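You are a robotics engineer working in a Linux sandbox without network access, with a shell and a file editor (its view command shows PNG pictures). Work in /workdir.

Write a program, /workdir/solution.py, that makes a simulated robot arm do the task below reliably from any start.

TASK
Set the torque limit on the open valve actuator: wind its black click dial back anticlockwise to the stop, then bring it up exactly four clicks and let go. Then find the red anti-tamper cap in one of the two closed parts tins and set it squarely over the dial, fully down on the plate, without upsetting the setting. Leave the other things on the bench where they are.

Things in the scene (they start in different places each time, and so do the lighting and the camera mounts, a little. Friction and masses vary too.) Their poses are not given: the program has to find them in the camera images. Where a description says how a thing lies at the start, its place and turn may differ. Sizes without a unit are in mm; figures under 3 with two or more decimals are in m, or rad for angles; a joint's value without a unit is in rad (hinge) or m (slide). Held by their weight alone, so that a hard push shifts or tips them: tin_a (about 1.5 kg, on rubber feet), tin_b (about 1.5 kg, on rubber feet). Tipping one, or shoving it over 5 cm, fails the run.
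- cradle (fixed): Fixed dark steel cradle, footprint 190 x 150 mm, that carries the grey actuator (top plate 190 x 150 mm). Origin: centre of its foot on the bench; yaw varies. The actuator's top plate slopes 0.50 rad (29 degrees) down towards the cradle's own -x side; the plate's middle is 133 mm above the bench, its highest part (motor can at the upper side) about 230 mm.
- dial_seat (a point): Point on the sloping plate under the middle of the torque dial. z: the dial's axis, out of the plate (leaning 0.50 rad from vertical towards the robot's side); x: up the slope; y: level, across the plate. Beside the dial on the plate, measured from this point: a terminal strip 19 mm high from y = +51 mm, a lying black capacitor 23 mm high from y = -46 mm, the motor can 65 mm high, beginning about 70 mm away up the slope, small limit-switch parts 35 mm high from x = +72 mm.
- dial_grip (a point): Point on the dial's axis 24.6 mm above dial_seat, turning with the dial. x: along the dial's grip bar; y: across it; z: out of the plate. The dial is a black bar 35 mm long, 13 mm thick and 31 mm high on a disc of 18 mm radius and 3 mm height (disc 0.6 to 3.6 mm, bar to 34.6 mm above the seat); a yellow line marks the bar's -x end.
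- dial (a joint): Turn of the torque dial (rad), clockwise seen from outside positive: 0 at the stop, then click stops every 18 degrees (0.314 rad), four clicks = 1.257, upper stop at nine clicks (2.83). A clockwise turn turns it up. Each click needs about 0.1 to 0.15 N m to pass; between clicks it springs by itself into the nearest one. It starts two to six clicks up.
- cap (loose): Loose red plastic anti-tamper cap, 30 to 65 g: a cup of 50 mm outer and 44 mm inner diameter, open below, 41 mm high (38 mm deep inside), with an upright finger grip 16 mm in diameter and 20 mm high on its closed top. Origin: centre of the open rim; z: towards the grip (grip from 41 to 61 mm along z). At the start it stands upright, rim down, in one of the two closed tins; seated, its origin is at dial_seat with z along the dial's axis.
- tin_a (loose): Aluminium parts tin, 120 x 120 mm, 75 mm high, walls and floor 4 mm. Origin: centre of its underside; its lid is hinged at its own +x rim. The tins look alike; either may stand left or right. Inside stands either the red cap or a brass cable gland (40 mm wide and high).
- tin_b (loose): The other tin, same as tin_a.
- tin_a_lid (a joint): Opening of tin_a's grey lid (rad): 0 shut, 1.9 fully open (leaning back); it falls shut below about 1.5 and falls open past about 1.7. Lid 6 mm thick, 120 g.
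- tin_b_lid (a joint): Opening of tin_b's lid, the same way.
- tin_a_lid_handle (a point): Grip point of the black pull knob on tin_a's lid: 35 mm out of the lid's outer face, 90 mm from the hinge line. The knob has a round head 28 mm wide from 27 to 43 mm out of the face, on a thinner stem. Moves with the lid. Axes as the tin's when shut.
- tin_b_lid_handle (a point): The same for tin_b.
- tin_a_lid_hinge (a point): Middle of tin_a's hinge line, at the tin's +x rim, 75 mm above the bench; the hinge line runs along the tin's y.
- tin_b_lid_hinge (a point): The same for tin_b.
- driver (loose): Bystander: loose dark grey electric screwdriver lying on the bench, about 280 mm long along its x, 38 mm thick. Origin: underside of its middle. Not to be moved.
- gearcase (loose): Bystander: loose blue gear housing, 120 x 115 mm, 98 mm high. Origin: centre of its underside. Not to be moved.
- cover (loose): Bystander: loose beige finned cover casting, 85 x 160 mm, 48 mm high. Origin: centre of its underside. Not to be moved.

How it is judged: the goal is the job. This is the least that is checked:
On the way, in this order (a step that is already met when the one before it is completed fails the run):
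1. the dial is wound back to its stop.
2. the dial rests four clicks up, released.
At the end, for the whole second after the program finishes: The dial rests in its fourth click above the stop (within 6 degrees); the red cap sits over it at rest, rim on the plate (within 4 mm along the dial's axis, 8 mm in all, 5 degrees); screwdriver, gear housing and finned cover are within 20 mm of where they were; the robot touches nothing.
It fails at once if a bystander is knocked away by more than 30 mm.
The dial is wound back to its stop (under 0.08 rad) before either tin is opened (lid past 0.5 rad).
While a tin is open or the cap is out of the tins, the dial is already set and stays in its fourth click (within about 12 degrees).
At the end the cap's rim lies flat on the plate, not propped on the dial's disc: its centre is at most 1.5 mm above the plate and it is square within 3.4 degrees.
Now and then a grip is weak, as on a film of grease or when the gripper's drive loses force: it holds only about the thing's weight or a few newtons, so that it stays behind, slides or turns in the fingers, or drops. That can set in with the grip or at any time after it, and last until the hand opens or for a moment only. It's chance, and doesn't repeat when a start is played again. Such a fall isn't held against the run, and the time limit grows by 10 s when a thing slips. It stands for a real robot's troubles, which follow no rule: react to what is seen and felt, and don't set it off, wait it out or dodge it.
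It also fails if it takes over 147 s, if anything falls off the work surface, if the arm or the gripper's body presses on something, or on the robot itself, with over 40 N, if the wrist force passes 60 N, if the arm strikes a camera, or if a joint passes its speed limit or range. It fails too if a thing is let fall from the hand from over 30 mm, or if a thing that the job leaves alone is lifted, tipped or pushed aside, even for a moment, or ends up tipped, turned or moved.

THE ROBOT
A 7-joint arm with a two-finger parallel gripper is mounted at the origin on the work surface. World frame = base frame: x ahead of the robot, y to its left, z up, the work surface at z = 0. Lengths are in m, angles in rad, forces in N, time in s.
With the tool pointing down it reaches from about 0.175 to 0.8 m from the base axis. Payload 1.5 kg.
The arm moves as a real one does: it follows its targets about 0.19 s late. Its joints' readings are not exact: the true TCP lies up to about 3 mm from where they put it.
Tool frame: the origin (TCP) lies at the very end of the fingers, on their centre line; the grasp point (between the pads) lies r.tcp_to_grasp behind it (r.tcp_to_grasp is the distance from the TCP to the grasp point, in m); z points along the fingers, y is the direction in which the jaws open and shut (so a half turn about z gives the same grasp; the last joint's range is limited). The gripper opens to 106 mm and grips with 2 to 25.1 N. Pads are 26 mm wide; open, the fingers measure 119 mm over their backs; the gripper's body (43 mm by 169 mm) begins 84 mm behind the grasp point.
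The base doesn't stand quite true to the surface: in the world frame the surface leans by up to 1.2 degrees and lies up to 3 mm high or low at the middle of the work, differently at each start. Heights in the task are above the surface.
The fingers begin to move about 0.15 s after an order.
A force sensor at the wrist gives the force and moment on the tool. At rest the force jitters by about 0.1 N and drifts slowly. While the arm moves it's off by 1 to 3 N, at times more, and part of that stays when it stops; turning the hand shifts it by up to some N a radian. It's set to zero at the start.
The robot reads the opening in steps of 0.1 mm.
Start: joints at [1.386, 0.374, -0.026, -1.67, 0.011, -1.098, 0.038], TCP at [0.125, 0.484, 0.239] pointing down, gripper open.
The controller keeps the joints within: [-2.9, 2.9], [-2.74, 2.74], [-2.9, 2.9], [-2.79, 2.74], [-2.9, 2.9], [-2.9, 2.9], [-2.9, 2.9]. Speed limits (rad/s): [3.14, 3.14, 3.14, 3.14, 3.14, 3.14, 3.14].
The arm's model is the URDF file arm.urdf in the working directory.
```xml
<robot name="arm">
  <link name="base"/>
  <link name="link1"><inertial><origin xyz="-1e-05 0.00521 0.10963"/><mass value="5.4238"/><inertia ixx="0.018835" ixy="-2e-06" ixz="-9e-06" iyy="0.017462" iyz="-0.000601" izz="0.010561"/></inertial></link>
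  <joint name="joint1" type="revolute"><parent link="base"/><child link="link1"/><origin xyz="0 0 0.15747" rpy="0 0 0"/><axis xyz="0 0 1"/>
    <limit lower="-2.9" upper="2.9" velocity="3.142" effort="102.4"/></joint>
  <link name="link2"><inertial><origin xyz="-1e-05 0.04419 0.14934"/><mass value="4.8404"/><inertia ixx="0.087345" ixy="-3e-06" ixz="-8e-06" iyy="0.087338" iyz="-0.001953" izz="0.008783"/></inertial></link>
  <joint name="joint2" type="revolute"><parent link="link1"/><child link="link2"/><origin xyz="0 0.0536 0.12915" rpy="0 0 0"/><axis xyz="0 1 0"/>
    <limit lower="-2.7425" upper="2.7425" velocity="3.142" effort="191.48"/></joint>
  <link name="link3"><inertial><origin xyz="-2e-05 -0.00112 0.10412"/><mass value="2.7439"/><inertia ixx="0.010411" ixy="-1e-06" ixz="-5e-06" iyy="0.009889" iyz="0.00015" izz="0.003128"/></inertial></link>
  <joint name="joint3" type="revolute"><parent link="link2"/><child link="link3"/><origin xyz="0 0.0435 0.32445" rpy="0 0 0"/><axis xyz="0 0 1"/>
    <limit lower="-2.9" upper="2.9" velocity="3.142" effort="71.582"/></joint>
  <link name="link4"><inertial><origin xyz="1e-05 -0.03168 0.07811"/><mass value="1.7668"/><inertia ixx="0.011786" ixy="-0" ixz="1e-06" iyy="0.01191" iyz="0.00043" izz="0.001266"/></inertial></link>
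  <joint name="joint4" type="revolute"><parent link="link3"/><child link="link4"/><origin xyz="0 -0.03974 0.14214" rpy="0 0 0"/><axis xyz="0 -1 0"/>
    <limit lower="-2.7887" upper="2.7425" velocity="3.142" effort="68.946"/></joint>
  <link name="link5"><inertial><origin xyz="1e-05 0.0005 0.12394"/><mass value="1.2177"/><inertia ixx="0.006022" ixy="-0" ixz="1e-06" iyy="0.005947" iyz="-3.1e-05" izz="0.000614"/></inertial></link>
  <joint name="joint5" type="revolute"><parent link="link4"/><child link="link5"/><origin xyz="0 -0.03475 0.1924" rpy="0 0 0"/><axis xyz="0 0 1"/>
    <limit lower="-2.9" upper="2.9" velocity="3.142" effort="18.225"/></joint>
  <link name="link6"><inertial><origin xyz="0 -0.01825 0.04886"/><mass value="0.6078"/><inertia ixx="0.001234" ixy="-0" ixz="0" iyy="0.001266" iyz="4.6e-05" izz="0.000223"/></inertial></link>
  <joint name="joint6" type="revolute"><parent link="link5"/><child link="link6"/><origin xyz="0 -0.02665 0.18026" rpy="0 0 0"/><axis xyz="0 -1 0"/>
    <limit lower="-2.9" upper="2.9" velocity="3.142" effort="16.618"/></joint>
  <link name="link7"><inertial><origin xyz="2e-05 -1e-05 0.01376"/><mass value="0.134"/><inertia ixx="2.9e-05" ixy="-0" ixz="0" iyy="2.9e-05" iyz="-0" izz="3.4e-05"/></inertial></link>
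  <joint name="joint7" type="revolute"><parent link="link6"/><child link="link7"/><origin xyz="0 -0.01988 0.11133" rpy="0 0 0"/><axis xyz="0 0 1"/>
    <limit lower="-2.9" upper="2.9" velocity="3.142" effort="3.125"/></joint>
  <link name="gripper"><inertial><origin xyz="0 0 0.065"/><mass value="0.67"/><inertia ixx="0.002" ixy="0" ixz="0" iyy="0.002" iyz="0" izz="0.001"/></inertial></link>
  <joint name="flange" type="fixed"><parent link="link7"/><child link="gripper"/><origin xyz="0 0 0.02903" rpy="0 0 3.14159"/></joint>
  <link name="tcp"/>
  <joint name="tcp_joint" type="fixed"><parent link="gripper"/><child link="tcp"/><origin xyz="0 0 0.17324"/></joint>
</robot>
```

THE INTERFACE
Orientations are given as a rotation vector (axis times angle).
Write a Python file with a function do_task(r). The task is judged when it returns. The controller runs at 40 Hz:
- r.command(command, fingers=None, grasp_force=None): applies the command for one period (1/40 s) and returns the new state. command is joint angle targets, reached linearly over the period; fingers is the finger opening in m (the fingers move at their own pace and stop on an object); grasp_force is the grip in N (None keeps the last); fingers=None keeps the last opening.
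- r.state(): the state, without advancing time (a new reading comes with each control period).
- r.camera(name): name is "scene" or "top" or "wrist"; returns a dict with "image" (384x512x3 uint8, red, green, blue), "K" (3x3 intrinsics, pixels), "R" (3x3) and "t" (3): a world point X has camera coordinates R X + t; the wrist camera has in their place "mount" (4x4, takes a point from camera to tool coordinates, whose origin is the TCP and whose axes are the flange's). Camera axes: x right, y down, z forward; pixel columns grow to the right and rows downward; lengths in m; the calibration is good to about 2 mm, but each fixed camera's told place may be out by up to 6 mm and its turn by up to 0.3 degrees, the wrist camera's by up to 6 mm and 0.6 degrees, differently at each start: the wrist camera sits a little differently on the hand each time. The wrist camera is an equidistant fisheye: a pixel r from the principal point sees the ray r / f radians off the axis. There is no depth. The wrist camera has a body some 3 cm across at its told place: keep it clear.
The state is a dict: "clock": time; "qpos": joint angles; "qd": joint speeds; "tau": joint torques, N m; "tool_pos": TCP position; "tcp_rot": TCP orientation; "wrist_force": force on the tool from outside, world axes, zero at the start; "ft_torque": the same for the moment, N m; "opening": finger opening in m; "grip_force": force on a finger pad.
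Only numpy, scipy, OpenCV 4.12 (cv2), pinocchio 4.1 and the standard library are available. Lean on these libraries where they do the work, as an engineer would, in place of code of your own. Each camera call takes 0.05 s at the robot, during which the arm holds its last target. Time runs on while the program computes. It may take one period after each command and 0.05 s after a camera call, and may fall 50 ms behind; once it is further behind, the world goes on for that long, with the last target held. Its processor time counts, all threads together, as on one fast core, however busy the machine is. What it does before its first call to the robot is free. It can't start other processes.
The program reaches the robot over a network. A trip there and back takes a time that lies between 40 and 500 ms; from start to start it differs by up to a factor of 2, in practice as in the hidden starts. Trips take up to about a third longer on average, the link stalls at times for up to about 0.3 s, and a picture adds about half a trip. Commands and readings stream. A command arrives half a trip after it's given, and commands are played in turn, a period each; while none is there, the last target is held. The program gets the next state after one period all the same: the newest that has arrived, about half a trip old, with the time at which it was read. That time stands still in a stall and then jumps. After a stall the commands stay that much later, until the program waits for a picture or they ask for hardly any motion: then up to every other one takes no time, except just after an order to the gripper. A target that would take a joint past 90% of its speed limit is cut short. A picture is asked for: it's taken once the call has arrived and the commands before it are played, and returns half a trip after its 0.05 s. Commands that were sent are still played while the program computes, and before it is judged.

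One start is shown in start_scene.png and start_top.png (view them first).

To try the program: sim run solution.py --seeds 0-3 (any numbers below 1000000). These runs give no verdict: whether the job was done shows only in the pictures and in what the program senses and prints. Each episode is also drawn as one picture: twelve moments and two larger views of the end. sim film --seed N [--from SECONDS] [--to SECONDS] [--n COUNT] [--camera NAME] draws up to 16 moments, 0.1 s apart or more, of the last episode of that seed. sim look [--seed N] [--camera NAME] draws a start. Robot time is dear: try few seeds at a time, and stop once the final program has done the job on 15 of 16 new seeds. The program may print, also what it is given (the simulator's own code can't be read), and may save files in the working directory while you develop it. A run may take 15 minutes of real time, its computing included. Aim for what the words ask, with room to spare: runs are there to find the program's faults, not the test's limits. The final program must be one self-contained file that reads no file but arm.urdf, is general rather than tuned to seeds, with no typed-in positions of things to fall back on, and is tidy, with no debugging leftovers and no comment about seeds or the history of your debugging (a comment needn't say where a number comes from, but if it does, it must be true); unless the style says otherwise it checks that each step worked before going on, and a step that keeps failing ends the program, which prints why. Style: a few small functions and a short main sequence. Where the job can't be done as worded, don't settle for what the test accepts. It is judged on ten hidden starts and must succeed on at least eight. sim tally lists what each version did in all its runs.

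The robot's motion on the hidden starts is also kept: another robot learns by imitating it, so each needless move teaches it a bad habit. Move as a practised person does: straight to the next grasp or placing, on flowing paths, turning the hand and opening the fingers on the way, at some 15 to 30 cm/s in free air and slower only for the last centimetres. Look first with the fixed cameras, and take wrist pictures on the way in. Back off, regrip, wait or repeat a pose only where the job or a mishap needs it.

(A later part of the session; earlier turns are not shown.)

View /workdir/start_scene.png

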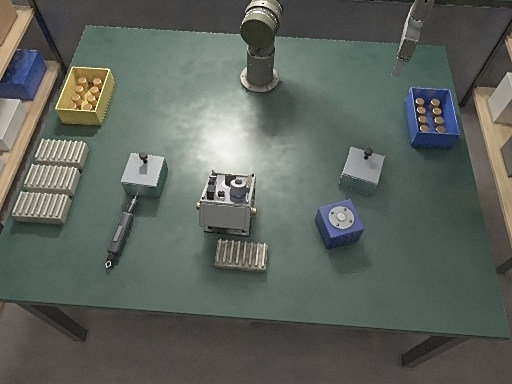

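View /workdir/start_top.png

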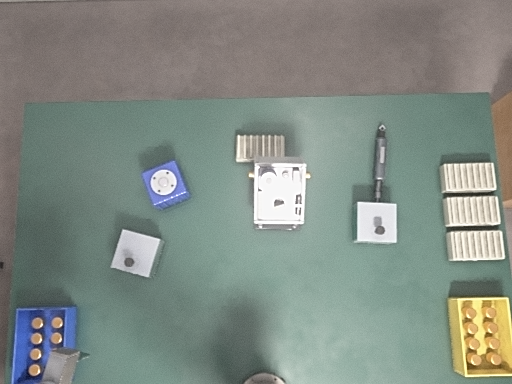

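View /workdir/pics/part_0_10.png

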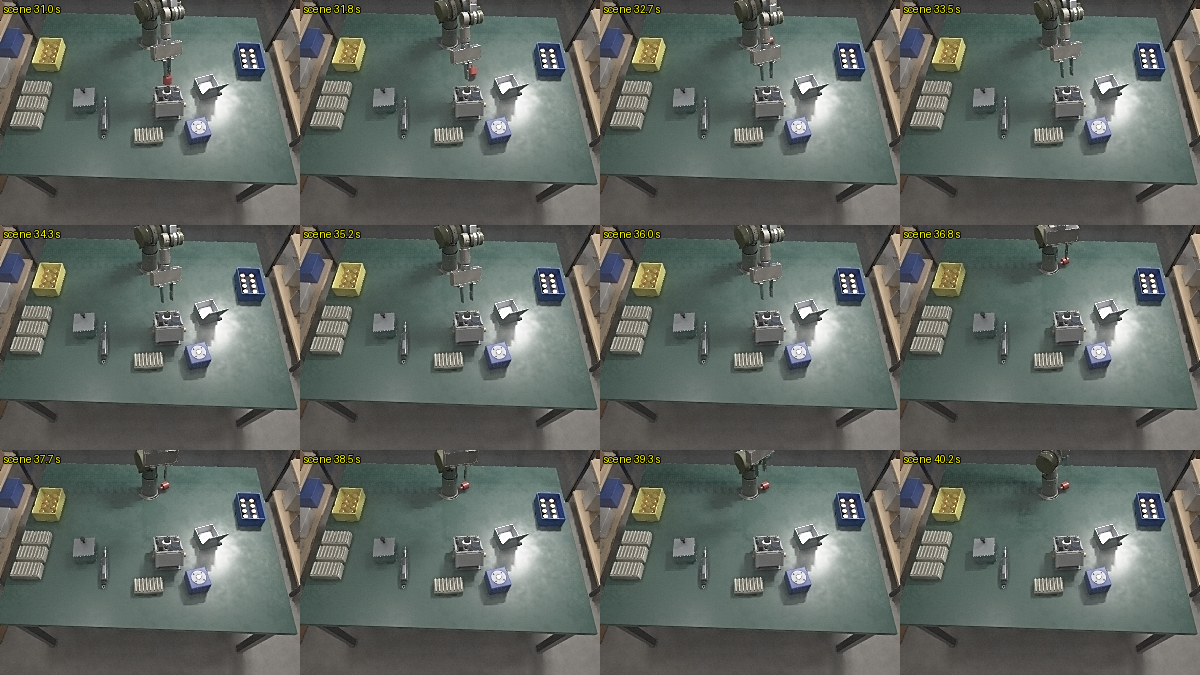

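```bash
cd /workdir && cat -n solution.py | sed -n 1,420p
```

```bash
cd /workdir && cat -n solution.py | sed -n '420,$p'; cat dev/wrap.py dev/fault2.py dev/fault3.py
```

```text
     1	"""Set the actuator's torque dial to four clicks, then fetch the red cap and seat it over the dial.
     2	
     3	Things are found by fitting their outlines to the edges in a picture: roughly with the fixed
     4	cameras, then closely with the wrist camera, whose mount is first measured against the fingers.
     5	Poses are 4x4 matrices; lengths are in m, angles in rad, forces in N.
     6	"""
     7	import cv2
     8	import numpy as np
     9	import pinocchio as pin
    10	from numpy.linalg import inv, norm
    11	from scipy.optimize import least_squares
    12	
    13	cv2.setNumThreads(1)
    14	
    15	
    16	class Failure(Exception):
    17	    """A step could not be done."""
    18	
    19	
    20	# ---------------------------------------------------------------- geometry
    21	
    22	def pose(xyz=(0, 0, 0), rot=(0, 0, 0)):
    23	    T = np.eye(4)
    24	    T[:3, :3], T[:3, 3] = pin.exp3(np.array(rot, float)), xyz
    25	    return T
    26	
    27	
    28	def up(z):
    29	    return pose((0, 0, z))
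    30	
    31	
    32	def yaw(angle):
    33	    return pose(rot=(0, 0, angle))
    34	
    35	
    36	def pitch(angle):
    37	    return pose(rot=(0, angle, 0))
    38	
    39	
    40	def apply(T, points):
    41	    return np.asarray(points) @ T[:3, :3].T + T[:3, 3]
    42	
    43	
    44	def turn(A, B):
    45	    """Rotation vector from pose A to pose B, in world axes."""
    46	    return pin.log3(B[:3, :3] @ A[:3, :3].T)
    47	
    48	
    49	def gap(A, B):
    50	    """Level distance between two poses."""
    51	    return norm(A[:2, 3] - B[:2, 3])
    52	
    53	
    54	def grid(*axes):
    55	    return np.stack(np.meshgrid(*axes), -1).reshape(-1, len(axes))
    56	
    57	
    58	# An outline is an array of edge samples: each is a point and a second point just along the edge.
    59	def line(a, b, n):
    60	    return a + ((np.arange(n)[:, None] + 0.5) / n + [0, 1e-3])[..., None] * np.subtract(b, a)
    61	
    62	
    63	def circle(x, y, z, radius, n):
    64	    a = 2 * np.pi * np.arange(n)[:, None] / n + [0, 1e-3]
    65	    return np.stack([x + radius * np.cos(a), y + radius * np.sin(a), np.full(a.shape, z)], -1)
    66	
    67	
    68	def rectangle(x0, x1, y0, y1, z, n):
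    69	    corners = [(x0, y0, z), (x1, y0, z), (x1, y1, z), (x0, y1, z)]
    70	    return np.vstack([line(corners[i - 1], corners[i], n) for i in range(4)])
    71	
    72	
    73	# The actuator, in the cradle's frame.
    74	SEAT = up(0.133) @ pitch(-0.5) @ pose((-0.03, 0, 0))
    75	HOUSING = apply(SEAT, np.vstack([
    76	    rectangle(-0.065, 0.125, -0.075, 0.075, 0.0055, 14),      # rim
    77	    circle(0.088, 0.034, 0.0636, 0.0106, 12),                 # motor hub
    78	    rectangle(0.072, 0.112, -0.057, -0.0355, 0.0317, 3)]))    # limit switch
    79	DIAL = apply(SEAT, np.vstack([circle(0, 0, 0, 0.0285, 24), circle(0, 0, 0.0036, 0.0177, 16)]))
    80	SCREWS = apply(SEAT, np.vstack([circle(0.0121 * k, 0.0583, 0.0182, 0.0032, 6) for k in range(-3, 4)]))
    81	ACTUATOR, CAPPED_ACTUATOR = np.vstack([HOUSING, DIAL, SCREWS]), np.vstack([HOUSING, SCREWS])
    82	
    83	# A shut tin, in its own frame.
    84	HINGE = pose((0.06, 0, 0.075))
    85	LID_EDGE = rectangle(-0.06, 0.06, -0.06, 0.06, 0.081, 12)
    86	KNOB_EDGE = circle(-0.03, 0, 0.122, 0.0138, 24)
    87	LID = np.vstack([LID_EDGE, KNOB_EDGE])
    88	
    89	# Points on the fingers, gripper body, camera and wrist, in the tool frame.
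    90	HAND = np.vstack([grid([-0.013, 0.013], [-0.026, 0.026], np.linspace(-0.08, 0, 9)),
    91	                  grid([-0.022, 0.022], np.linspace(-0.085, 0.085, 7), [-0.095, -0.13, -0.17]),
    92	                  grid([0.06, 0.094], [-0.004, 0.03], [-0.138, -0.172]),
    93	                  grid([-0.04, 0.04], [-0.04, 0.04], [-0.21, -0.26, -0.31])])
    94	
    95	
    96	def swung(tin, angle):
    97	    """The tin's frame, carried along with its lid."""
    98	    return tin @ HINGE @ pitch(angle) @ inv(HINGE)
    99	
   100	
   101	def finger_outline(opening):
   102	    """The edges of the gripper that the wrist camera sees, in the tool frame."""
   103	    finger = np.vstack([line((-0.011, -0.0001, -0.0034), (0.010, -0.0001, -0.0034), 12),
   104	                        line((-0.012, -0.0001, -0.0065), (-0.012, -0.0001, -0.0495), 12),
   105	                        line((0.0128, 0.0062, -0.0015), (0.0128, 0.0088, -0.0615), 16),
   106	                        line((-0.0128, 0.0027, -0.0615), (-0.0128, 0.0027, -0.0765), 5)])
   107	    finger[..., 1] += opening / 2
   108	    body = line((0.0224, -0.025, -0.10605), (0.0224, 0.05, -0.10605), 30)
   109	    return np.vstack([body, finger, finger * [1, -1, 1]])
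   110	
   111	
   112	def cap_outline(view, cap):
   113	    """The edges of the cap's cup and grip that face the camera, in the cap's frame."""
   114	    eye, edges = apply(inv(cap), view.camera[:3, 3]), []
   115	    off_axis, bearing = norm(eye[:2]), np.arctan2(eye[1], eye[0])
   116	    for radius, z0, z1, n in ((0.0247, 0, 0.041, 36), (0.0077, 0.041, 0.061, 14)):
   117	        for z, facing in ((z0, z0 == 0 and eye[2] < 0), (z1, eye[2] > z1)):
   118	            ring = circle(0, 0, z, radius, n)
   119	            in_sight = ring[:, 0, :2] @ eye[:2] / radius - radius > 0.04 * norm(eye)
   120	            edges.append(ring if facing else ring[in_sight])
   121	        if off_axis > 0.3 * norm(eye):
   122	            count = int(250 * (z1 - z0) * off_axis / norm(eye))
   123	            edges += [apply(yaw(bearing + side * np.arccos(radius / off_axis)),
   124	                            line((radius, 0, z0), (radius, 0, z1), count)) for side in (-1, 1)]
   125	    return np.vstack(edges)
   126	
   127	
   128	class Bench:
   129	    """Where the cradle and the tins stand, and how far each lid is open."""
   130	
   131	    def __init__(self, cradle, tins):
   132	        self.cradle, self.tins, self.lids = cradle, tins, [0, 0]
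   133	
   134	    @property
   135	    def seat(self):
   136	        return self.cradle @ SEAT
   137	
   138	    def floor(self, T):
   139	        """Height of the bench, or of a tin's floor, under pose T."""
   140	        nearest = min([self.cradle, *self.tins], key=lambda thing: gap(thing, T))
   141	        return nearest[2, 3] + (0.004 if gap(nearest, T) < 0.06 else 0)
   142	
   143	    def on_actuator(self, view, pixel):
   144	        """Whether the pixel looks at the actuator's plate."""
   145	        return all(abs(apply(inv(self.cradle), view.point_at(pixel, 0.14))[:2]) < (0.11, 0.085))
   146	
   147	    def clearance(self, hand):
   148	        """Least distance from the hand to the bench, the actuator and the tins."""
   149	        boxes = [(self.seat, (-0.065, -0.075, -0.1), (0.125, 0.075, 0.02)),
   150	                 (self.seat, (0.06, -0.06, 0), (0.12, 0.065, 0.065))]
   151	        for tin, angle in zip(self.tins, self.lids):
   152	            boxes.append((swung(tin, angle), (-0.06, -0.06, 0.075), (0.06, 0.06, 0.081)))
   153	            boxes += [(tin @ yaw(k * np.pi / 2), (0.056, -0.06, 0), (0.06, 0.06, 0.075)) for k in range(4)]
   154	        points = apply(hand, HAND)
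   155	        least = points[:, 2].min() - self.floor(hand)
   156	        for T, low, high in boxes:
   157	            p = (points - T[:3, 3]) @ T[:3, :3]
   158	            least = min(least, norm(p - np.clip(p, low, high), axis=1).min())
   159	        return least
   160	
   161	
   162	# ---------------------------------------------------------------- vision
   163	
   164	# Mixes of red, green and blue in which edges are sought: for grey things, and for the red cap.
   165	GREYS = np.array([[0.4, 0.4, 0.4], [-3, 3, 0], [0, 1.5, -1.5]])
   166	REDS = np.array([[0.6, 0.6, 0.6], [3, -1.5, -1.5], [0, 0, 0]])
   167	
   168	
   169	def sample(image, pixels):
   170	    return cv2.remap(image, np.float32(pixels), None, cv2.INTER_CUBIC, borderMode=cv2.BORDER_REPLICATE)
   171	
   172	
   173	def edge_maps(image):
   174	    """How clearly each pixel shows an edge, from 0 to 1, for eight directions of its normal."""
   175	    gx, gy = (cv2.Sobel(image, -1, *order, scale=1 / 8) for order in ((1, 0), (0, 1)))
   176	    xx, xy, yy = (cv2.transform(g, np.ones((1, 3))) for g in (gx * gx, gx * gy, gy * gy))
   177	    slope = [np.sqrt(abs(c * c * xx + 2 * c * s * xy + s * s * yy))
   178	             for c, s in np.float32([(np.cos(a), np.sin(a)) for a in np.arange(8) * np.pi / 8])]
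   179	    return np.array([cv2.GaussianBlur(np.clip((slope[k] - slope[k - 4]) / 10, 0, 1), (0, 0), 0.8)
   180	                     for k in range(8)])
   181	
   182	
   183	class View:
   184	    """A picture and the pose of the camera that took it."""
   185	
   186	    def __init__(self, shot, camera, mix=GREYS):
   187	        self.shot, self.camera, self.fisheye = shot, camera, "mount" in shot
   188	        self.focal, self.centre = np.diag(shot["K"])[:2], shot["K"][:2, 2]
   189	        self.rgb = cv2.GaussianBlur(np.float32(shot["image"]), (0, 0), 0.7)
   190	        self.image = cv2.transform(self.rgb, mix)
   191	        self.edges = edge_maps(self.image)
   192	
   193	    def in_reds(self):
   194	        return View(self.shot, self.camera, REDS)
   195	
   196	    def project(self, points):
   197	        p = apply(inv(self.camera), points)
   198	        side = norm(p[..., :2], axis=-1, keepdims=True) + 1e-12
   199	        scale = np.arctan2(side, p[..., 2:]) / side if self.fisheye else 1 / p[..., 2:]
   200	        return p[..., :2] * scale * self.focal + self.centre
   201	
   202	    def point_at(self, pixel, height):
   203	        """The point at this height that the pixel sees."""
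   204	        u = (pixel - self.centre) / self.focal
   205	        ray = [*u * np.sinc(norm(u) / np.pi), np.cos(norm(u))] if self.fisheye else [*u, 1]
   206	        ray, eye = self.camera[:3, :3] @ ray, self.camera[:3, 3]
   207	        return eye + ray * (height - eye[2]) / ray[2]
   208	
   209	    def colours(self, points):
   210	        return sample(self.rgb, self.project(points))
   211	
   212	    def trace(self, outline, T):
   213	        """Pixels and image normals of an outline at pose T."""
   214	        p = self.project(apply(T, outline))
   215	        along = p[:, 1] - p[:, 0]
   216	        return p[:, 0], along[:, ::-1] * [1, -1] / norm(along, axis=1, keepdims=True)
   217	
   218	    def scores(self, outline, T, reach):
   219	        """Share of the outline that lies on edges, for each shift of up to reach pixels."""
   220	        pixels, normals = self.trace(outline, T)
   221	        bins = np.rint(np.arctan2(normals[:, 1], normals[:, 0]) * 8 / np.pi).astype(int) % 8
   222	        size = 2 * reach + 1
   223	        total = np.zeros((size, size), np.float32)
   224	        for (u, v), k in zip((np.rint(pixels).astype(int) - reach).tolist(), bins):
   225	            patch = self.edges[k, max(v, 0):max(v + size, 0), max(u, 0):max(u + size, 0)]
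   226	            total[max(-v, 0):, max(-u, 0):][:patch.shape[0], :patch.shape[1]] += patch
   227	        return total / len(pixels)
   228	
   229	    def match(self, outline, T, reach=0):
   230	        return self.scores(outline, T, reach).max()
   231	
   232	    def search(self, outline, guesses, reach, count=1):
   233	        """The best poses among the guesses, each slid level by up to reach pixels."""
   234	        maps = np.array([self.scores(outline, T, reach) for T in guesses])
   235	        best, found = maps.max(0), []
   236	        for _ in range(count):
   237	            u, v = cv2.minMaxLoc(best)[3]
   238	            cv2.circle(best, (u, v), 6, 0, -1)
   239	            T = guesses[maps[:, v, u].argmax()]
   240	            middle = apply(T, outline.mean((0, 1)))
   241	            moved = self.point_at(self.project(middle) + (u - reach, v - reach), middle[2])
   242	            found.append(pose(moved - middle) @ T)
   243	        return found
   244	
   245	    def fit(self, outline, start, spread, reaches=(4, 3, 2, 1.5)):
   246	        """Pull an outline onto the nearest edges; spread is the doubt in start's six freedoms."""
   247	        def at(x):
   248	            return start @ pose(*(x * spread).reshape(2, 3))
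   249	
   250	        def misfit(x):
   251	            off = ((self.project(apply(at(x), outline[:, 0])) - targets) * normals).sum(1)
   252	            return np.r_[weights * np.arcsinh(off * 4 / reach), x]
   253	
   254	        x = np.zeros(6)
   255	        for reach in reaches:
   256	            pixels, normals = self.trace(outline, at(x))
   257	            steps = np.arange(-reach - 0.5, reach + 0.6, 0.25)
   258	            profile = sample(self.image, pixels[:, None] + steps[:, None] * normals[:, None])
   259	            slope, steps = norm(profile[:, 4:] - profile[:, :-4], axis=2), steps[2:-2]
   260	            peak = (slope * np.exp(-0.5 * (steps / reach) ** 2)).argmax(1)
   261	            weights = np.clip(slope.max(1) / 15, 0, 1) * (abs(steps[peak]) < reach)
   262	            targets = pixels + steps[peak, None] * normals
   263	            x = least_squares(misfit, x, method="lm", ftol=1e-3).x
   264	        return at(x)
   265	
   266	    def red_spot(self):
   267	        """The pixel in the middle of the cap, or None if nothing that large is red."""
   268	        red, green, blue = cv2.split(self.rgb)
   269	        mask = np.float32(red - green - 1.5 * abs(green - blue) > 0.15 * red + 8)
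   270	        blur = 0.014 * self.focal[0] / self.camera[2, 3]
   271	        _, share, _, pixel = cv2.minMaxLoc(cv2.GaussianBlur(mask, (0, 0), blur))
   272	        return np.array(pixel) if share > 0.45 else None
   273	
   274	
   275	def fixed_view(r, name):
   276	    shot = r.camera(name)
   277	    return View(shot, inv(np.vstack([np.c_[shot["R"], shot["t"]], [0, 0, 0, 1]])))
   278	
   279	
   280	def tin_likeness(view, T):
   281	    """How much the picture shows a grey lid with a dark knob at pose T."""
   282	    patches = rectangle(-0.045, 0.045, -0.045, 0.045, 0.081, 6), circle(-0.03, 0, 0.12, 0.005, 8)
   283	    lid, knob = (np.median(view.colours(apply(T, points)), (0, 1)) for points in patches)
   284	    return np.clip((lid.min() - knob.max()) / (lid.max() + 1), 0.05, 0.3) * view.match(LID, T, 3) ** 3
   285	
   286	
   287	def survey(top, scene):
   288	    """Find the cradle and the two tins with the fixed cameras."""
   289	    def candidates(outline, angles, count):
   290	        middle = pose(top.point_at(top.centre, 0))
   291	        found = top.search(outline, [middle @ yaw(a) for a in angles], 190, count)
   292	        return [top.fit(outline, T, (0.02, 0.02, 0, 0, 0, 0.1), (2, 1.5)) for T in found]
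   293	
   294	    def likeness(T):
   295	        return tin_likeness(top, T) + tin_likeness(scene, T)
   296	
   297	    plate = np.vstack([HOUSING, DIAL])
   298	    found = [max(candidates(plate, np.arange(-0.8, 0.81, 0.05), 3), key=lambda T: top.match(plate, T))]
   299	    squares = candidates(LID_EDGE, np.arange(0, np.pi / 2, 0.07), 24)
   300	    for T in sorted((T @ yaw(k * np.pi / 2) for T in squares for k in range(4)), key=likeness)[::-1]:
   301	        if all(gap(T, other) > 0.12 for other in found):
   302	            found.append(T)
   303	    if top.match(plate, found[0]) < 0.4 or len(found) < 3 or likeness(found[2]) < 0.05:
   304	        raise Failure("the fixed cameras do not show the actuator and both tins")
   305	    return Bench(found[0], found[1:3])
   306	
   307	
   308	def measure_mount(shot, hand, opening):
   309	    """The wrist camera's true pose on the hand, from where it sees the fingers."""
   310	    view = View(shot, hand @ shot["mount"])
   311	    fingers = apply(inv(shot["mount"]), finger_outline(opening))
   312	    steps = np.linspace(-0.007, 0.007, 8)
   313	    guesses = [view.camera @ pose(shift) for shift in grid(steps, steps, steps)]
   314	    seen = view.fit(fingers, view.search(fingers, guesses, 3)[0], (0.004,) * 3 + (0.005,) * 3)
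   315	    if view.match(fingers, seen) < 0.5:
   316	        raise Failure("the wrist camera does not show the fingers")
   317	    return shot["mount"] @ inv(seen) @ view.camera
   318	
   319	
   320	def locate(view, outline, guess, name, within=0.028):
   321	    """The exact pose of a thing that stands on the bench within this distance of guess."""
   322	    reach = round(within * view.focal[0] / norm(view.camera[:3, 3] - apply(guess, outline.mean((0, 1)))))
   323	    guesses = [up(z) @ guess @ yaw(a) for z, a in grid(np.linspace(-0.012, 0.012, 7), (-0.04, 0, 0.04))]
   324	    T = view.fit(outline, view.search(outline, guesses, reach)[0], (0.01, 0.01, 0.01, 0.012, 0.012, 0.05))
   325	    if view.match(outline, T) < 0.35 or gap(T, guess) > 1.5 * within:
   326	        raise Failure(f"the {name} cannot be made out in the wrist picture")
   327	    return T
   328	
   329	
   330	def read_dial(view, seat):
   331	    """The dial's angle, from the yellow line on its bar."""
   332	    angles = np.arange(-0.3, 3.1, 0.02)
   333	    mark = line((-0.016, 0, 0.035), (-0.004, 0, 0.035), 12)[:, 0]
   334	    rgb = view.colours([apply(seat @ yaw(-a), mark) for a in angles])
   335	    yellow = (rgb[..., :2].min(-1) - rgb[..., 2]).mean(1)
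   336	    if yellow.max() < 10:
   337	        raise Failure("the dial's yellow line cannot be seen")
   338	    return angles[yellow > 0.8 * yellow.max()].mean()
   339	
   340	
   341	def read_lid(view, tin):
   342	    """The lid's angle: shut if its knob shows there, else where its free edges do."""
   343	    edges = np.vstack([line((-0.06, -0.06, 0.075), (-0.06, 0.06, 0.075), 20)]
   344	                      + [line((-0.06, y, 0.075), (0.04, y, 0.075), 12) for y in (-0.06, 0.06)])
   345	    matches = {a: view.match(edges, swung(tin, a), 5) for a in np.linspace(1.4, 1.9, 26)}
   346	    matches[0] = view.match(KNOB_EDGE, tin, 8)
   347	    return max(matches, key=matches.get)
   348	
   349	
   350	def fit_cap(view, guesses, reach, spread, doubt=lambda T: 0):
   351	    """The cap's pose near the best of the guesses, and how well it matches the picture."""
   352	    T = max(guesses, key=lambda T: view.match(cap_outline(view, T), T, reach) - doubt(T))
   353	    T = view.search(cap_outline(view, T), [T], reach)[0]
   354	    T = view.fit(cap_outline(view, T), T, spread)
   355	    return T, view.match(cap_outline(view, T), T) - doubt(T)
   356	
   357	
   358	def locate_cap(view, bench):
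   359	    """The pose of the loose cap: upright as a rule, but after a fall it may lie any way."""
   360	    pixel = view.red_spot()
   361	    if pixel is None:
   362	        raise Failure("the cap is not in the wrist picture")
   363	
   364	    def lying(height, tilt, count):
   365	        middle = pose(view.point_at(pixel, floor + height))
   366	        return [middle @ yaw(2 * np.pi * k / count) @ pitch(tilt) @ up(-0.025) for k in range(count)]
   367	
   368	    floor = bench.floor(pose(view.point_at(pixel, 0.03)))
   369	    fits = [fit_cap(view, lying(0.025, 0, 1), 12, (0.01, 0.01, 0.001, 0, 0, 0))]
   370	    if fits[0][1] < 0.82:
   371	        for height, tilt in ((0.025, np.pi / 2), (0.03, 2.28)):   # on its side, or leaning on its grip
   372	            fits.append(fit_cap(view, lying(height, tilt, 32), 12, (0.002, 0.01, 0.01, 0.1, 0.02, 0)))
   373	    if bench.on_actuator(view, pixel):
   374	        for tilt in (0.25, 0.5, 0.8, 1.2, 1.6):
   375	            guesses = [T for height in np.arange(0.12, 0.2, 0.015) for T in lying(height, tilt, 20)]
   376	            fits.append(fit_cap(view, guesses, 12, (0.01, 0.01, 0.01, 0.15, 0.15, 0)))
   377	    cap, match = max(fits, key=lambda fit: fit[1])
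   378	    if match < 0.5:
   379	        raise Failure("cannot tell how the cap lies")
   380	    return cap
   381	
   382	
   383	def locate_held_cap(view, expected):
   384	    """The pose of the cap in the fingers, where it may have slid or swung between the pads."""
   385	    def slipped(swing, reach):
   386	        slips = grid((-0.008, -0.004, 0, 0.004), np.arange(-swing, swing + 0.01, 0.05))
   387	        guesses = [expected @ up(0.053 + z) @ pitch(a) @ up(-0.053) for z, a in slips]
   388	        return fit_cap(view, guesses, reach, (0.003, 0.001, 0.003, 0.005, 0.04, 0),
   389	                       lambda T: min(0.05, 0.3 * norm(turn(expected, T))))
   390	
   391	    fits = [slipped(0.2, 5)]
   392	    if fits[0][1] < 0.65:
   393	        fits.append(slipped(0.9, 15))
   394	    cap, match = max(fits, key=lambda fit: fit[1])
   395	    if match < 0.35:
   396	        raise Failure("cannot tell how the cap sits in the fingers")
   397	    return cap
   398	
   399	
   400	def is_seated(view, bench):
   401	    """Flat on the plate, the cup's top is at most 4 mm off the axis; propped on the disc, 6 or more."""
   402	    if norm(view.red_spot() - view.project(apply(bench.seat, (0, 0, 0.035)))) > 40:
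   403	        return False
   404	    bench.cradle = locate(view, CAPPED_ACTUATOR, bench.cradle, "actuator", 0.008)
   405	    cap, match = fit_cap(view.in_reds(), [bench.seat], 6, (0.004, 0.004, 0.002, 0.02, 0.02, 0))
   406	    top = apply(inv(bench.seat) @ cap, (0, 0, 0.041))
   407	    return match > 0.55 and norm(top[:2]) < 0.0056 and top[2] < 0.0445
   408	
   409	
   410	# ---------------------------------------------------------------- motion
   411	
   412	PERIOD = 1 / 40
   413	FAST, NEAR, CREEP = 0.28, 0.10, 0.008                         # m/s
   414	TURN_RATE, JOINT_RATE = 1.2, 1.6                              # rad/s
   415	EMPTY = 0.01                                                  # a narrower opening holds nothing
   416	DOWN = pose(rot=(np.pi, 0, 0))                                # fingers along -z, camera towards +x
   417	MODEL = pin.buildModelFromUrdf("arm.urdf")
   418	DATA, TCP = MODEL.createData(), MODEL.getFrameId("tcp")
   419	SPARE = np.array([0, 0, 1, 0, 1, 0, 0])                       # joints that are best kept near zero
   420	EASE = np.array([1, 1, 1, 1, 0.3, 1, 1])                      # keeps a straight wrist from flipping
```

```text
   420	EASE = np.array([1, 1, 1, 1, 0.3, 1, 1])                      # keeps a straight wrist from flipping
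   421	
   422	
   423	def hand_pose(q):
   424	    pin.framesForwardKinematics(MODEL, DATA, np.array(q))
   425	    return DATA.oMf[TCP].homogeneous
   426	
   427	
   428	def solve_joints(T, q, relax):
   429	    """Joints near q that reach T, with the spare joints eased towards zero by the share relax."""
   430	    q = q - relax * SPARE * q
   431	    for _ in range(20):
   432	        now = hand_pose(q)
   433	        error = np.r_[T[:3, 3] - now[:3, 3], turn(now, T)]
   434	        if norm(error) < 5e-5 and all(abs(q) < MODEL.upperPositionLimit - 0.03):
   435	            return q
   436	        J = pin.computeFrameJacobian(MODEL, DATA, q, TCP, pin.LOCAL_WORLD_ALIGNED)
   437	        q = q + (J * EASE).T @ np.linalg.solve(J * EASE @ J.T + 1e-6 * np.eye(6), error)
   438	    raise Failure(f"the arm cannot reach {T[:3, 3].round(3)}")
   439	
   440	
   441	def between(A, B, share):
   442	    T = pose(rot=share * turn(A, B)) @ A
   443	    T[:3, 3] = A[:3, 3] + share * (B[:3, 3] - A[:3, 3])
   444	    return T
   445	
   446	
   447	def plan(q, legs):
   448	    """Joint targets, one per period, along straight legs (pose, speed) with blended corners."""
   449	    path, times, A = [q], [0], hand_pose(q)
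   450	    for B, speed in legs:
   451	        length = norm(B[:3, 3] - A[:3, 3])
   452	        duration = max(length / speed, norm(turn(A, B)) / TURN_RATE)
   453	        n = int(duration / (2 * PERIOD)) + 1
   454	        for k in range(1, n + 1):
   455	            path.append(solve_joints(between(A, B, k / n), path[-1], 10 * length / n))
   456	            times.append(times[-1] + max(duration / n, abs(path[-1] - path[-2]).max() / JOINT_RATE))
   457	        A = B
   458	    window = np.hanning(18)
   459	    ticks = np.arange(-16 * PERIOD, times[-1] + 17 * PERIOD, PERIOD)
   460	    return np.array([np.convolve(np.interp(ticks, times, joint), window / window.sum(), "valid")
   461	                     for joint in np.transpose(path)]).T
   462	
   463	
   464	def effort(q, legs):
   465	    """Joint travel along the legs, plus a charge for ending twisted; infinite if out of reach."""
   466	    try:
   467	        path = plan(q, legs)
   468	    except Failure:
   469	        return np.inf
   470	    travel = norm(np.diff(path, axis=0), axis=1).sum()
   471	    return travel + norm(SPARE * path[-1]) + 5 * np.maximum(abs(path[-1]) - 2.4, 0).sum()
   472	
   473	
   474	def approach(B):
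   475	    """Legs to B that slow down for the last stretch, along the fingers."""
   476	    return [(B @ up(-0.015), FAST), (B, NEAR)]
   477	
   478	
   479	def arch(A, B, height):
   480	    """Legs from A to B that cross at this height or above."""
   481	    vias = [between(A, B @ up(-0.015), share) for share in (0.15, 0.85)]
   482	    return [(up(max(0, height - T[2, 3])) @ T, FAST) for T in vias] + approach(B)
   483	
   484	
   485	class Arm:
   486	    """The robot, with its last joint targets and its wrist camera's measured mount."""
   487	
   488	    def __init__(self, r):
   489	        self.r, self.q = r, np.array(r.state()["qpos"])
   490	        self.mount = measure_mount(r.camera("wrist"), self.target, self.opening)
   491	
   492	    @property
   493	    def target(self):
   494	        return hand_pose(self.q)
   495	
   496	    @property
   497	    def actual(self):
   498	        return hand_pose(self.r.state()["qpos"])
   499	
   500	    @property
   501	    def opening(self):
   502	        return self.r.state()["opening"]
   503	
   504	    def load(self, frame):
   505	        """Force along and moment about the z axis of frame, on the hand."""
   506	        state = self.r.state()
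   507	        return np.array([state["wrist_force"], state["ft_torque"]]) @ frame[:3, 2]
   508	
   509	    def move(self, legs, fingers=None, until=lambda: False):
   510	        """Follow the legs; False if until() cut the move short."""
   511	        for self.q in plan(self.q, legs):
   512	            self.r.command(self.q, fingers)
   513	            if until():
   514	                return False
   515	        return True
   516	
   517	    def hold(self, seconds, fingers=None, force=None, until=lambda: False):
   518	        """Stay for at most this long; True as soon as until() holds."""
   519	        for _ in range(round(seconds / PERIOD)):
   520	            self.r.command(self.q, fingers, force)
   521	            if until():
   522	                return True
   523	        return False
   524	
   525	    def arrived(self):
   526	        state = self.r.state()
   527	        return abs(state["qpos"] - self.q).max() < 0.03 and norm(state["qd"]) < 0.08
   528	
   529	    def grip(self, width, force):
   530	        """Close the fingers; True if they stop on something of about this width."""
   531	        def closed():
   532	            firm = self.r.state()["grip_force"] > 0.6 * force
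   533	            return self.opening < (width + 0.002 if firm else width / 2)
   534	
   535	        self.hold(1.6, 0, force, closed)
   536	        return abs(self.opening - width) < 0.005
   537	
   538	    def look(self):
   539	        self.hold(0.45)                                       # the arm trails its targets
   540	        shot = self.r.camera("wrist")
   541	        return View(shot, self.actual @ self.mount)
   542	
   543	
   544	# ---------------------------------------------------------------- the dial
   545	
   546	TRIES = 5
   547	CLICK = np.pi / 10
   548	SETTING = 4 * CLICK
   549	DIAL_HOVER, DIAL_GRIP = 0.08, 0.013                           # fingertips above the plate
   550	
   551	
   552	def at_dial(seat, height, angle):
   553	    return seat @ up(height) @ yaw(-angle) @ DOWN
   554	
   555	
   556	def wind_back(arm, seat, idle_moment):
   557	    """Turn the gripped dial into its stop; True if the stop is felt with the bar still square."""
   558	    arm.move([(at_dial(seat, DIAL_GRIP, -0.07), NEAR)])
   559	    return arm.hold(1.5, until=lambda: arm.arrived() and arm.opening < 0.016
   560	                    and idle_moment - arm.load(seat)[1] > 0.25)
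   561	
   562	
   563	def set_dial(arm, bench):
   564	    """Wind the dial to its stop, bring it up four clicks, let go and read it."""
   565	    arm.move(approach(at_dial(bench.seat, DIAL_HOVER, SETTING)), fingers=0.045)
   566	    wound = False
   567	    for tries_left in range(TRIES, -1, -1):
   568	        view = arm.look()
   569	        bench.cradle = locate(view, ACTUATOR, bench.cradle, "actuator")
   570	        seat, idle_moment = bench.seat, arm.load(bench.seat)[1]
   571	        clicks = round(read_dial(view, seat) / CLICK)
   572	        if wound and clicks == 4:
   573	            return
   574	        if not tries_left:
   575	            raise Failure(f"the dial stays at click {clicks}" if wound else "the dial's stop is not felt")
   576	        bar = clicks * CLICK
   577	        arm.move([(at_dial(seat, 0.04, bar), FAST), (at_dial(seat, DIAL_GRIP, bar), NEAR)])
   578	        if arm.grip(0.013, 18):
   579	            wound = wound or wind_back(arm, seat, idle_moment)
   580	            if wound:
   581	                arm.move([(at_dial(seat, DIAL_GRIP, SETTING + 0.02), NEAR)])
   582	        arm.hold(0.2, fingers=0.045)
   583	        arm.move([(arm.target @ up(-0.03), NEAR), (at_dial(seat, DIAL_HOVER, SETTING), FAST)])
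   584	
   585	
   586	# ---------------------------------------------------------------- the tins
   587	
   588	LID_OPEN = 1.86
   589	TRAVEL_HEIGHT = 0.26                                          # fingertips clear of motor can and lids
   590	
   591	
   592	def over_tin(tin, x=-0.03, z=0.18):
   593	    return tin @ pose((x, 0, z)) @ pitch(-0.08) @ DOWN
   594	
   595	
   596	def swing_lid(arm, tin, angle):
   597	    """Lead the lid open by its knob, which pivots between the pads, and come back over the tin."""
   598	    far = norm(apply(tin, (0.125, 0, 0))[:2])
   599	    lean = np.clip((far - 0.74) / 0.3, 0, 0.17)               # keeps a far tin within reach
   600	
   601	    def at_knob(a):
   602	        knob = apply(swung(np.eye(4), a), (-0.03, 0, 0.116))
   603	        return tin @ pose(knob) @ pitch(-lean) @ up(-0.013) @ DOWN
   604	
   605	    def over_lid(hand):
   606	        """Legs from a hand beside the raised lid, up and over its edge."""
   607	        x, _, z = apply(inv(tin), hand[:3, 3])
   608	        risen = pose(tin[:3, :3] @ (0.008, 0, 0.225 - z)) @ hand
   609	        return [(risen, FAST), (over_tin(tin, min(x, 0.06), 0.225), FAST)]
   610	
   611	    knob = at_knob(angle)
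   612	    arm.move((over_lid(knob)[::-1] if angle else []) + [(up(0.03) @ knob, FAST), (knob, NEAR)])
   613	    if arm.grip(0.028, 5):
   614	        arm.move([(at_knob(a), 0.13) for a in np.linspace(angle, LID_OPEN, 16)[1:]],
   615	                 until=lambda: arm.opening < EMPTY)
   616	    arm.hold(0.2, fingers=0.05)
   617	    arm.move(over_lid(arm.target) + [(over_tin(tin), FAST)])
   618	
   619	
   620	def open_tin(arm, bench, i):
   621	    """Open tin i and return a view into it."""
   622	    arm.move(arch(arm.target, over_tin(bench.tins[i]), TRAVEL_HEIGHT), fingers=0.05)
   623	    view = arm.look()
   624	    for _ in range(TRIES):
   625	        if bench.lids[i] == 0:
   626	            bench.tins[i] = locate(view, LID, bench.tins[i], "tin")
   627	        swing_lid(arm, bench.tins[i], bench.lids[i])
   628	        view = arm.look()
   629	        bench.lids[i] = read_lid(view, bench.tins[i])
   630	        if bench.lids[i] > 1.72:
   631	            return view
   632	    raise Failure("a lid does not stay open")
   633	
   634	
   635	def search_tins(arm, bench):
   636	    """Open the tins, the nearer first, until the cap shows; returns that view."""
   637	    for i in np.argsort([gap(tin, arm.target) for tin in bench.tins]):
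   638	        view = open_tin(arm, bench, i)
   639	        if view.red_spot() is not None:
   640	            return view
   641	    raise Failure("the cap is in neither tin")
   642	
   643	
   644	# ---------------------------------------------------------------- the cap
   645	
   646	CAP_HOVER = 0.052                                             # rim above the plate, clear of the bar
   647	MAX_LEAN = 0.95                                               # of a grasp that can seat the cap
   648	CAP_LEANS = np.unique(np.outer((-1, 1), (0, 0.08, 0.16, 0.25, 0.4, 0.6, 0.8, MAX_LEAN, 1.25, 1.55)))
   649	CAP_FORCE = 10                                                # light enough to slide when pressed
   650	
   651	
   652	def cap_grasp(lean):
   653	    """The hand's pose in the cap's frame, leaning off its axis, with the fingertips off the cup."""
   654	    height = 0.047 + 0.01 * np.cos(lean) + 0.013 * abs(np.sin(lean))
   655	    return up(height) @ pitch(-lean) @ up(-0.01) @ DOWN
   656	
   657	
   658	def crowding(bench, hand):
   659	    """A charge for coming within 12 mm of anything, infinite within 3 mm."""
   660	    clearance = bench.clearance(hand)
   661	    return 400 * max(0, 0.012 - clearance) if clearance > 0.003 else np.inf
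   662	
   663	
   664	def pick_cap(arm, bench, cap):
   665	    """Grip the cap as squarely as its surroundings allow; returns the lean, or None if it missed."""
   666	    start = arm.target
   667	    ahead = inv(cap) @ start
   668	    spins = np.arctan2(ahead[1, 0], ahead[0, 0]) + np.arange(16) * np.pi / 8
   669	    hands = [(cap @ yaw(spin) @ cap_grasp(lean), lean) for spin, lean in grid(spins, CAP_LEANS)]
   670	    options = [(crowding(bench, hand) + 3 * abs(lean) + norm(turn(start, hand)), hand, lean)
   671	               for hand, lean in hands if hand[2, 2] < -0.7]
   672	    for cost, hand, lean in sorted(options, key=lambda option: (abs(option[2]) > MAX_LEAN, option[0])):
   673	        ready = hand @ up(-0.07)
   674	        route = [(ready, FAST), (hand @ up(-0.02), FAST), (hand, NEAR)]
   675	        cost += sum(crowding(bench, between(start, ready, share)) for share in (0.4, 0.7, 1))
   676	        if cost < np.inf and effort(arm.q, route) < np.inf:
   677	            arm.move(route, fingers=0.04)
   678	            if arm.grip(0.016, CAP_FORCE):
   679	                return lean
   680	            arm.hold(0.2, fingers=0.04)
   681	            arm.move([(ready, NEAR)])
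   682	            return None
   683	    raise Failure("the cap lies so that its grip cannot be reached")
   684	
   685	
   686	def lay_in_clear(arm, bench, lean):
   687	    """Lay a fallen cap on its side in front of the robot, turned so that it can be gripped better."""
   688	    lifted = up(0.1) @ arm.target
   689	
   690	    def option(bearing, heading):
   691	        place = yaw(bearing) @ pose((0.36, 0, 0)) @ yaw(heading)
   692	        cap = up(bench.floor(place) + 0.029) @ place @ pitch(np.pi / 2) @ up(-0.03) @ yaw(np.pi * (lean < 0))
   693	        hand, regrip = cap @ cap_grasp(lean), cap @ cap_grasp(np.sign(lean) * MAX_LEAN)
   694	        route = [(lifted, FAST)] + arch(lifted, hand, TRAVEL_HEIGHT + 0.03)
   695	        room = all(gap(place, thing) > 0.2 for thing in (bench.cradle, *bench.tins))
   696	        cost = crowding(bench, regrip) + crowding(bench, regrip @ up(-0.07)) if room else np.inf
   697	        return cost + effort(arm.q, route + [(regrip, FAST)]) if cost < np.inf else cost, route
   698	
   699	    choices = grid(np.linspace(-1.3, 1.3, 14), (-1.5, -0.8, 0, 0.8, 1.5))
   700	    cost, route = min((option(*choice) for choice in choices), key=lambda found: found[0])
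   701	    if cost == np.inf:
   702	        raise Failure("there is no clear place to regrip the cap")
   703	    arm.move(route, until=lambda: arm.opening < EMPTY)
   704	    arm.hold(0.3, fingers=0.05)
   705	    arm.move([(up(0.12) @ arm.target, FAST)])
   706	
   707	
   708	def carry_cap(arm, bench, grasp):
   709	    """Bring the cap above the dial; returns its turn about the dial's axis, or None if it fell."""
   710	    start = arm.target
   711	    lifted = up(0.1) @ start
   712	
   713	    def route(spin):
   714	        hover = bench.seat @ yaw(spin) @ up(CAP_HOVER) @ grasp
   715	        if gap(start, bench.seat) < 0.06:
   716	            return [(start @ inv(grasp) @ up(0.04) @ grasp, NEAR), (hover, NEAR)]
   717	        return [(up(0.015) @ start, NEAR), (lifted, FAST)] + arch(lifted, hover, TRAVEL_HEIGHT + 0.03)
   718	
   719	    def cost(spin):
   720	        seated = bench.seat @ yaw(spin) @ grasp
   721	        return effort(arm.q, route(spin) + [(seated, FAST)]) + crowding(bench, seated)
   722	
   723	    least, spin = min((cost(spin), spin) for spin in np.arange(14) * np.pi / 7)
   724	    if least == np.inf:
   725	        raise Failure("the dial cannot be reached with the cap held this way")
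   726	    return spin if arm.move(route(spin), until=lambda: arm.opening < EMPTY) else None
   727	
   728	
   729	def press_down(arm, seat, grasp):
   730	    """Lower the cap along the dial's axis until it touches or slips out; returns its rim's height."""
   731	    idle = arm.load(seat)[0]
   732	
   733	    def felt():
   734	        return arm.load(seat)[0] - idle > 5 or arm.opening < EMPTY
   735	
   736	    def stops_on(steps):
   737	        legs = [(seat @ up(height) @ grasp, speed) for height, speed in steps]
   738	        return not arm.move(legs, until=felt) or arm.hold(0.9, until=felt)
   739	
   740	    # Creep while the rim passes the top of the bar, and again as it passes the disc.
   741	    if not stops_on([(0.045, NEAR), (0.036, NEAR), (0.03, CREEP), (0.005, 0.06), (-0.001, CREEP)]):
   742	        stops_on([(-0.0035, CREEP)])
   743	    return (inv(seat) @ arm.actual @ inv(grasp))[2, 3]
   744	
   745	
   746	def place_cap(arm, bench, grasp, spin):
   747	    """Line the cap up with the dial by sight, lower it to the plate, let go and draw back."""
   748	    for _ in range(TRIES):
   749	        view = arm.look()
   750	        if arm.opening < EMPTY:
   751	            return
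   752	        bench.cradle = locate(view, CAPPED_ACTUATOR, bench.cradle, "actuator", 0.008)
   753	        hand, seat = view.camera @ inv(arm.mount), bench.seat @ yaw(spin)
   754	        grasp = inv(locate_held_cap(view.in_reds(), hand @ inv(grasp))) @ hand
   755	        free = press_down(arm, seat, grasp) < 0.003 or arm.opening < EMPTY
   756	        if free:
   757	            arm.hold(0.2, fingers=0.05)
   758	        arm.move([(seat @ up(CAP_HOVER) @ grasp, NEAR)])
   759	        if free:
   760	            return
   761	    raise Failure("the cap keeps catching on the dial")
   762	
   763	
   764	def look_at_cap(arm, bench):
   765	    """A close wrist view of the loose cap; if it has fallen, find it with any camera and go there."""
   766	    def spot_in(view):
   767	        pixel = view.red_spot()
   768	        if pixel is None:
   769	            return None
   770	        return view.point_at(pixel, 0.14 if bench.on_actuator(view, pixel) else 0.03)
   771	
   772	    def go_above(xy, height):
   773	        above = pose((*xy, height)) @ yaw(np.arctan2(xy[1], xy[0]))
   774	        arm.move(arch(arm.target, above @ pose((-0.03, 0, 0), (0, -0.1, 0)) @ DOWN, TRAVEL_HEIGHT))
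   775	
   776	    arm.hold(PERIOD, fingers=0.05)
   777	    for _ in range(TRIES):
   778	        view = arm.look()
   779	        spot = spot_in(view)
   780	        if spot is not None:
   781	            seen = apply(inv(view.camera), spot)
   782	            if seen[2] < 0.42 and norm(seen[:2]) < 0.3 * seen[2]:
   783	                return view
   784	        for name in ("top", "scene"):
   785	            spot = spot_in(fixed_view(arm.r, name)) if spot is None else spot
   786	        if spot is None:                                      # the arm may be hiding it
   787	            go_above(0.3 * arm.target[:2, 3] / norm(arm.target[:2, 3]), 0.35)
   788	        else:
   789	            go_above(spot[:2], 0.25 if gap(pose(spot), bench.cradle) < 0.16 else 0.21)
   790	    raise Failure("the fallen cap is nowhere to be seen")
   791	
   792	
   793	def seat_cap(arm, bench, view):
   794	    """Take the cap that the view shows, set it over the dial and check it."""
   795	    for _ in range(TRIES):
   796	        lean = pick_cap(arm, bench, locate_cap(view.in_reds(), bench))
   797	        if lean is not None and abs(lean) > MAX_LEAN:
   798	            lay_in_clear(arm, bench, lean)
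   799	        elif lean is not None and (spin := carry_cap(arm, bench, cap_grasp(lean))) is not None:
   800	            place_cap(arm, bench, cap_grasp(lean), spin)
   801	        view = look_at_cap(arm, bench)
   802	        if is_seated(view, bench):
   803	            return
   804	    raise Failure("the cap could not be seated")
   805	
   806	
   807	def do_task(r):
   808	    try:
   809	        bench = survey(fixed_view(r, "top"), fixed_view(r, "scene"))
   810	        arm = Arm(r)
   811	        set_dial(arm, bench)
   812	        view = search_tins(arm, bench)
   813	        seat_cap(arm, bench, view)
   814	        print("Done: the dial is at four clicks and the cap is seated.")
   815	    except Failure as why:
   816	        print(f"Stopped: {why}.")


import pickle, hashlib, traceback
_task = do_task
DROP = None
class Rec:
    def __init__(s, r): s.r, s.log, s.shots, s.tcp_to_grasp, s.hook = r, [], [], r.tcp_to_grasp, None
    def state(s): return s.r.state()
    def command(s, q, f=None, g=None):
        if s.hook: f, g = s.hook(q, f, g)
        st = s.r.command(q, f, g); s.log.append((np.array(q), f, g, st)); return st
    def camera(s, n):
        c = s.r.camera(n); s.shots.append((n, c, s.r.state())); return c
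CALLS = []
def DEBUG(*a):
    print(round(REC.state()['clock'], 1), *[x if isinstance(x, str) else np.round(x, 2) for x in a])
def spy(name, show):
    f = globals()[name]
    def g(*a, **k):
        o = f(*a, **k); DEBUG(name, *show(o, *a)); return o
    globals()[name] = g
mm = lambda T: T[:3, 3] * 1e3
tilt = lambda T: np.degrees(T[:2, 2])
spy('locate', lambda o, v, ol, g, n, *a: (n, v.match(ol, o), mm(o), 'moved', mm(o @ SEAT) - mm(g @ SEAT), tilt(o)))
spy('read_dial', lambda o, *a: (o / CLICK,))
spy('read_lid', lambda o, v, t: (o, v.match(KNOB_EDGE, t, 8)))
spy('wind_back', lambda o, arm, s, i: (str(o), i - arm.load(s)[1], arm.opening * 1e3))
_fc = fit_cap
def fit_cap(view, guesses, *a):
    o = _fc(view, guesses, *a); CALLS.append((len(REC.shots) - 1, view.camera, o[0]))
    e = inv(guesses[0]) @ o[0]
    DEBUG('  fit_cap', o[1], *((mm(e), tilt(e)) if len(guesses) == 1 else (mm(o[0]), o[0][:3, 2]))); return o
spy('locate_cap', lambda o, v, b: (mm(o), min([mm(inv(t) @ o) for t in b.tins], key=norm)))
spy('pick_cap', lambda o, arm, b, c: ('miss',) if o is None else ('lean', o, 'clear', b.clearance(arm.target) * 1e3, 'dz', mm(arm.actual)[2] - mm(arm.target)[2], arm.opening * 1e3))
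spy('carry_cap', lambda o, arm, *a: (str(o), arm.q))
spy('locate_held_cap', lambda o, v, e: (mm(inv(e) @ o), tilt(inv(e) @ o)))
spy('press_down', lambda o, arm, s, g: (o * 1e3, arm.load(s)))
spy('lay_in_clear', lambda o, arm, *a: (mm(arm.target), arm.q))
spy('is_seated', lambda o, *a: (str(o),))
def do_task(r):
    global REC
    np.set_printoptions(suppress=True, linewidth=200)
    REC = Rec(r)
    try: _task(REC)
    except Exception: print(traceback.format_exc())
    finally:
        g = 0; weak = []
        for q, f, gg, st in REC.log:
            g = gg or g
            if 0.5 < st['grip_force'] < 0.75 * g: weak.append(round(st['clock'], 1))
        if len(weak) > 8: print('weak', sorted(set(weak)))
        h = hashlib.md5(REC.shots[0][1]['R'].tobytes()).hexdigest()[:6]; print('id', h)
        pickle.dump((REC.log, REC.shots), open(f'data/run_{h}.pkl', 'wb')); pickle.dump(CALLS, open(f'data/calls_{h}.pkl', 'wb'))

def set_dial(arm, bench):
    arm.move(approach(at_dial(bench.seat, DIAL_HOVER, SETTING)), fingers=0.045)
    bench.cradle = locate(arm.look(), ACTUATOR, bench.cradle, "actuator")
_carry = carry_cap; N = [0]
def carry_cap(arm, bench, grasp):
    N[0] += 1
    if N[0] <= 1:
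        rng = np.random.default_rng(int(abs(bench.cradle[0, 3]) * 1e6) + N[0]); at = int(rng.uniform(25, 95)); n = [0]; DEBUG('FAULT drop at', at)
        def hook(q, f, g):
            n[0] += 1
            if n[0] == at: return 0.019, g
            if n[0] == at + 8: REC.hook = None; return 0, g
            return f, g
        REC.hook = hook
    return _carry(arm, bench, grasp)

_sw = swing_lid; K = [0, 0]
def swing_lid(*a):
    global LID_OPEN
    K[0] += 1; return _sw(*a)
_pd = press_down
def press_down(*a):
    K[1] += 1
    if K[1] == 1:
        n = [0]; DEBUG('FAULT drop in descent')
        def hook(q, f, g):
            n[0] += 1
            if n[0] == 8: return 0.019, g
            if n[0] == 14: REC.hook = None; return 0, g
            return f, g
        REC.hook = hook
    return _pd(*a)
```

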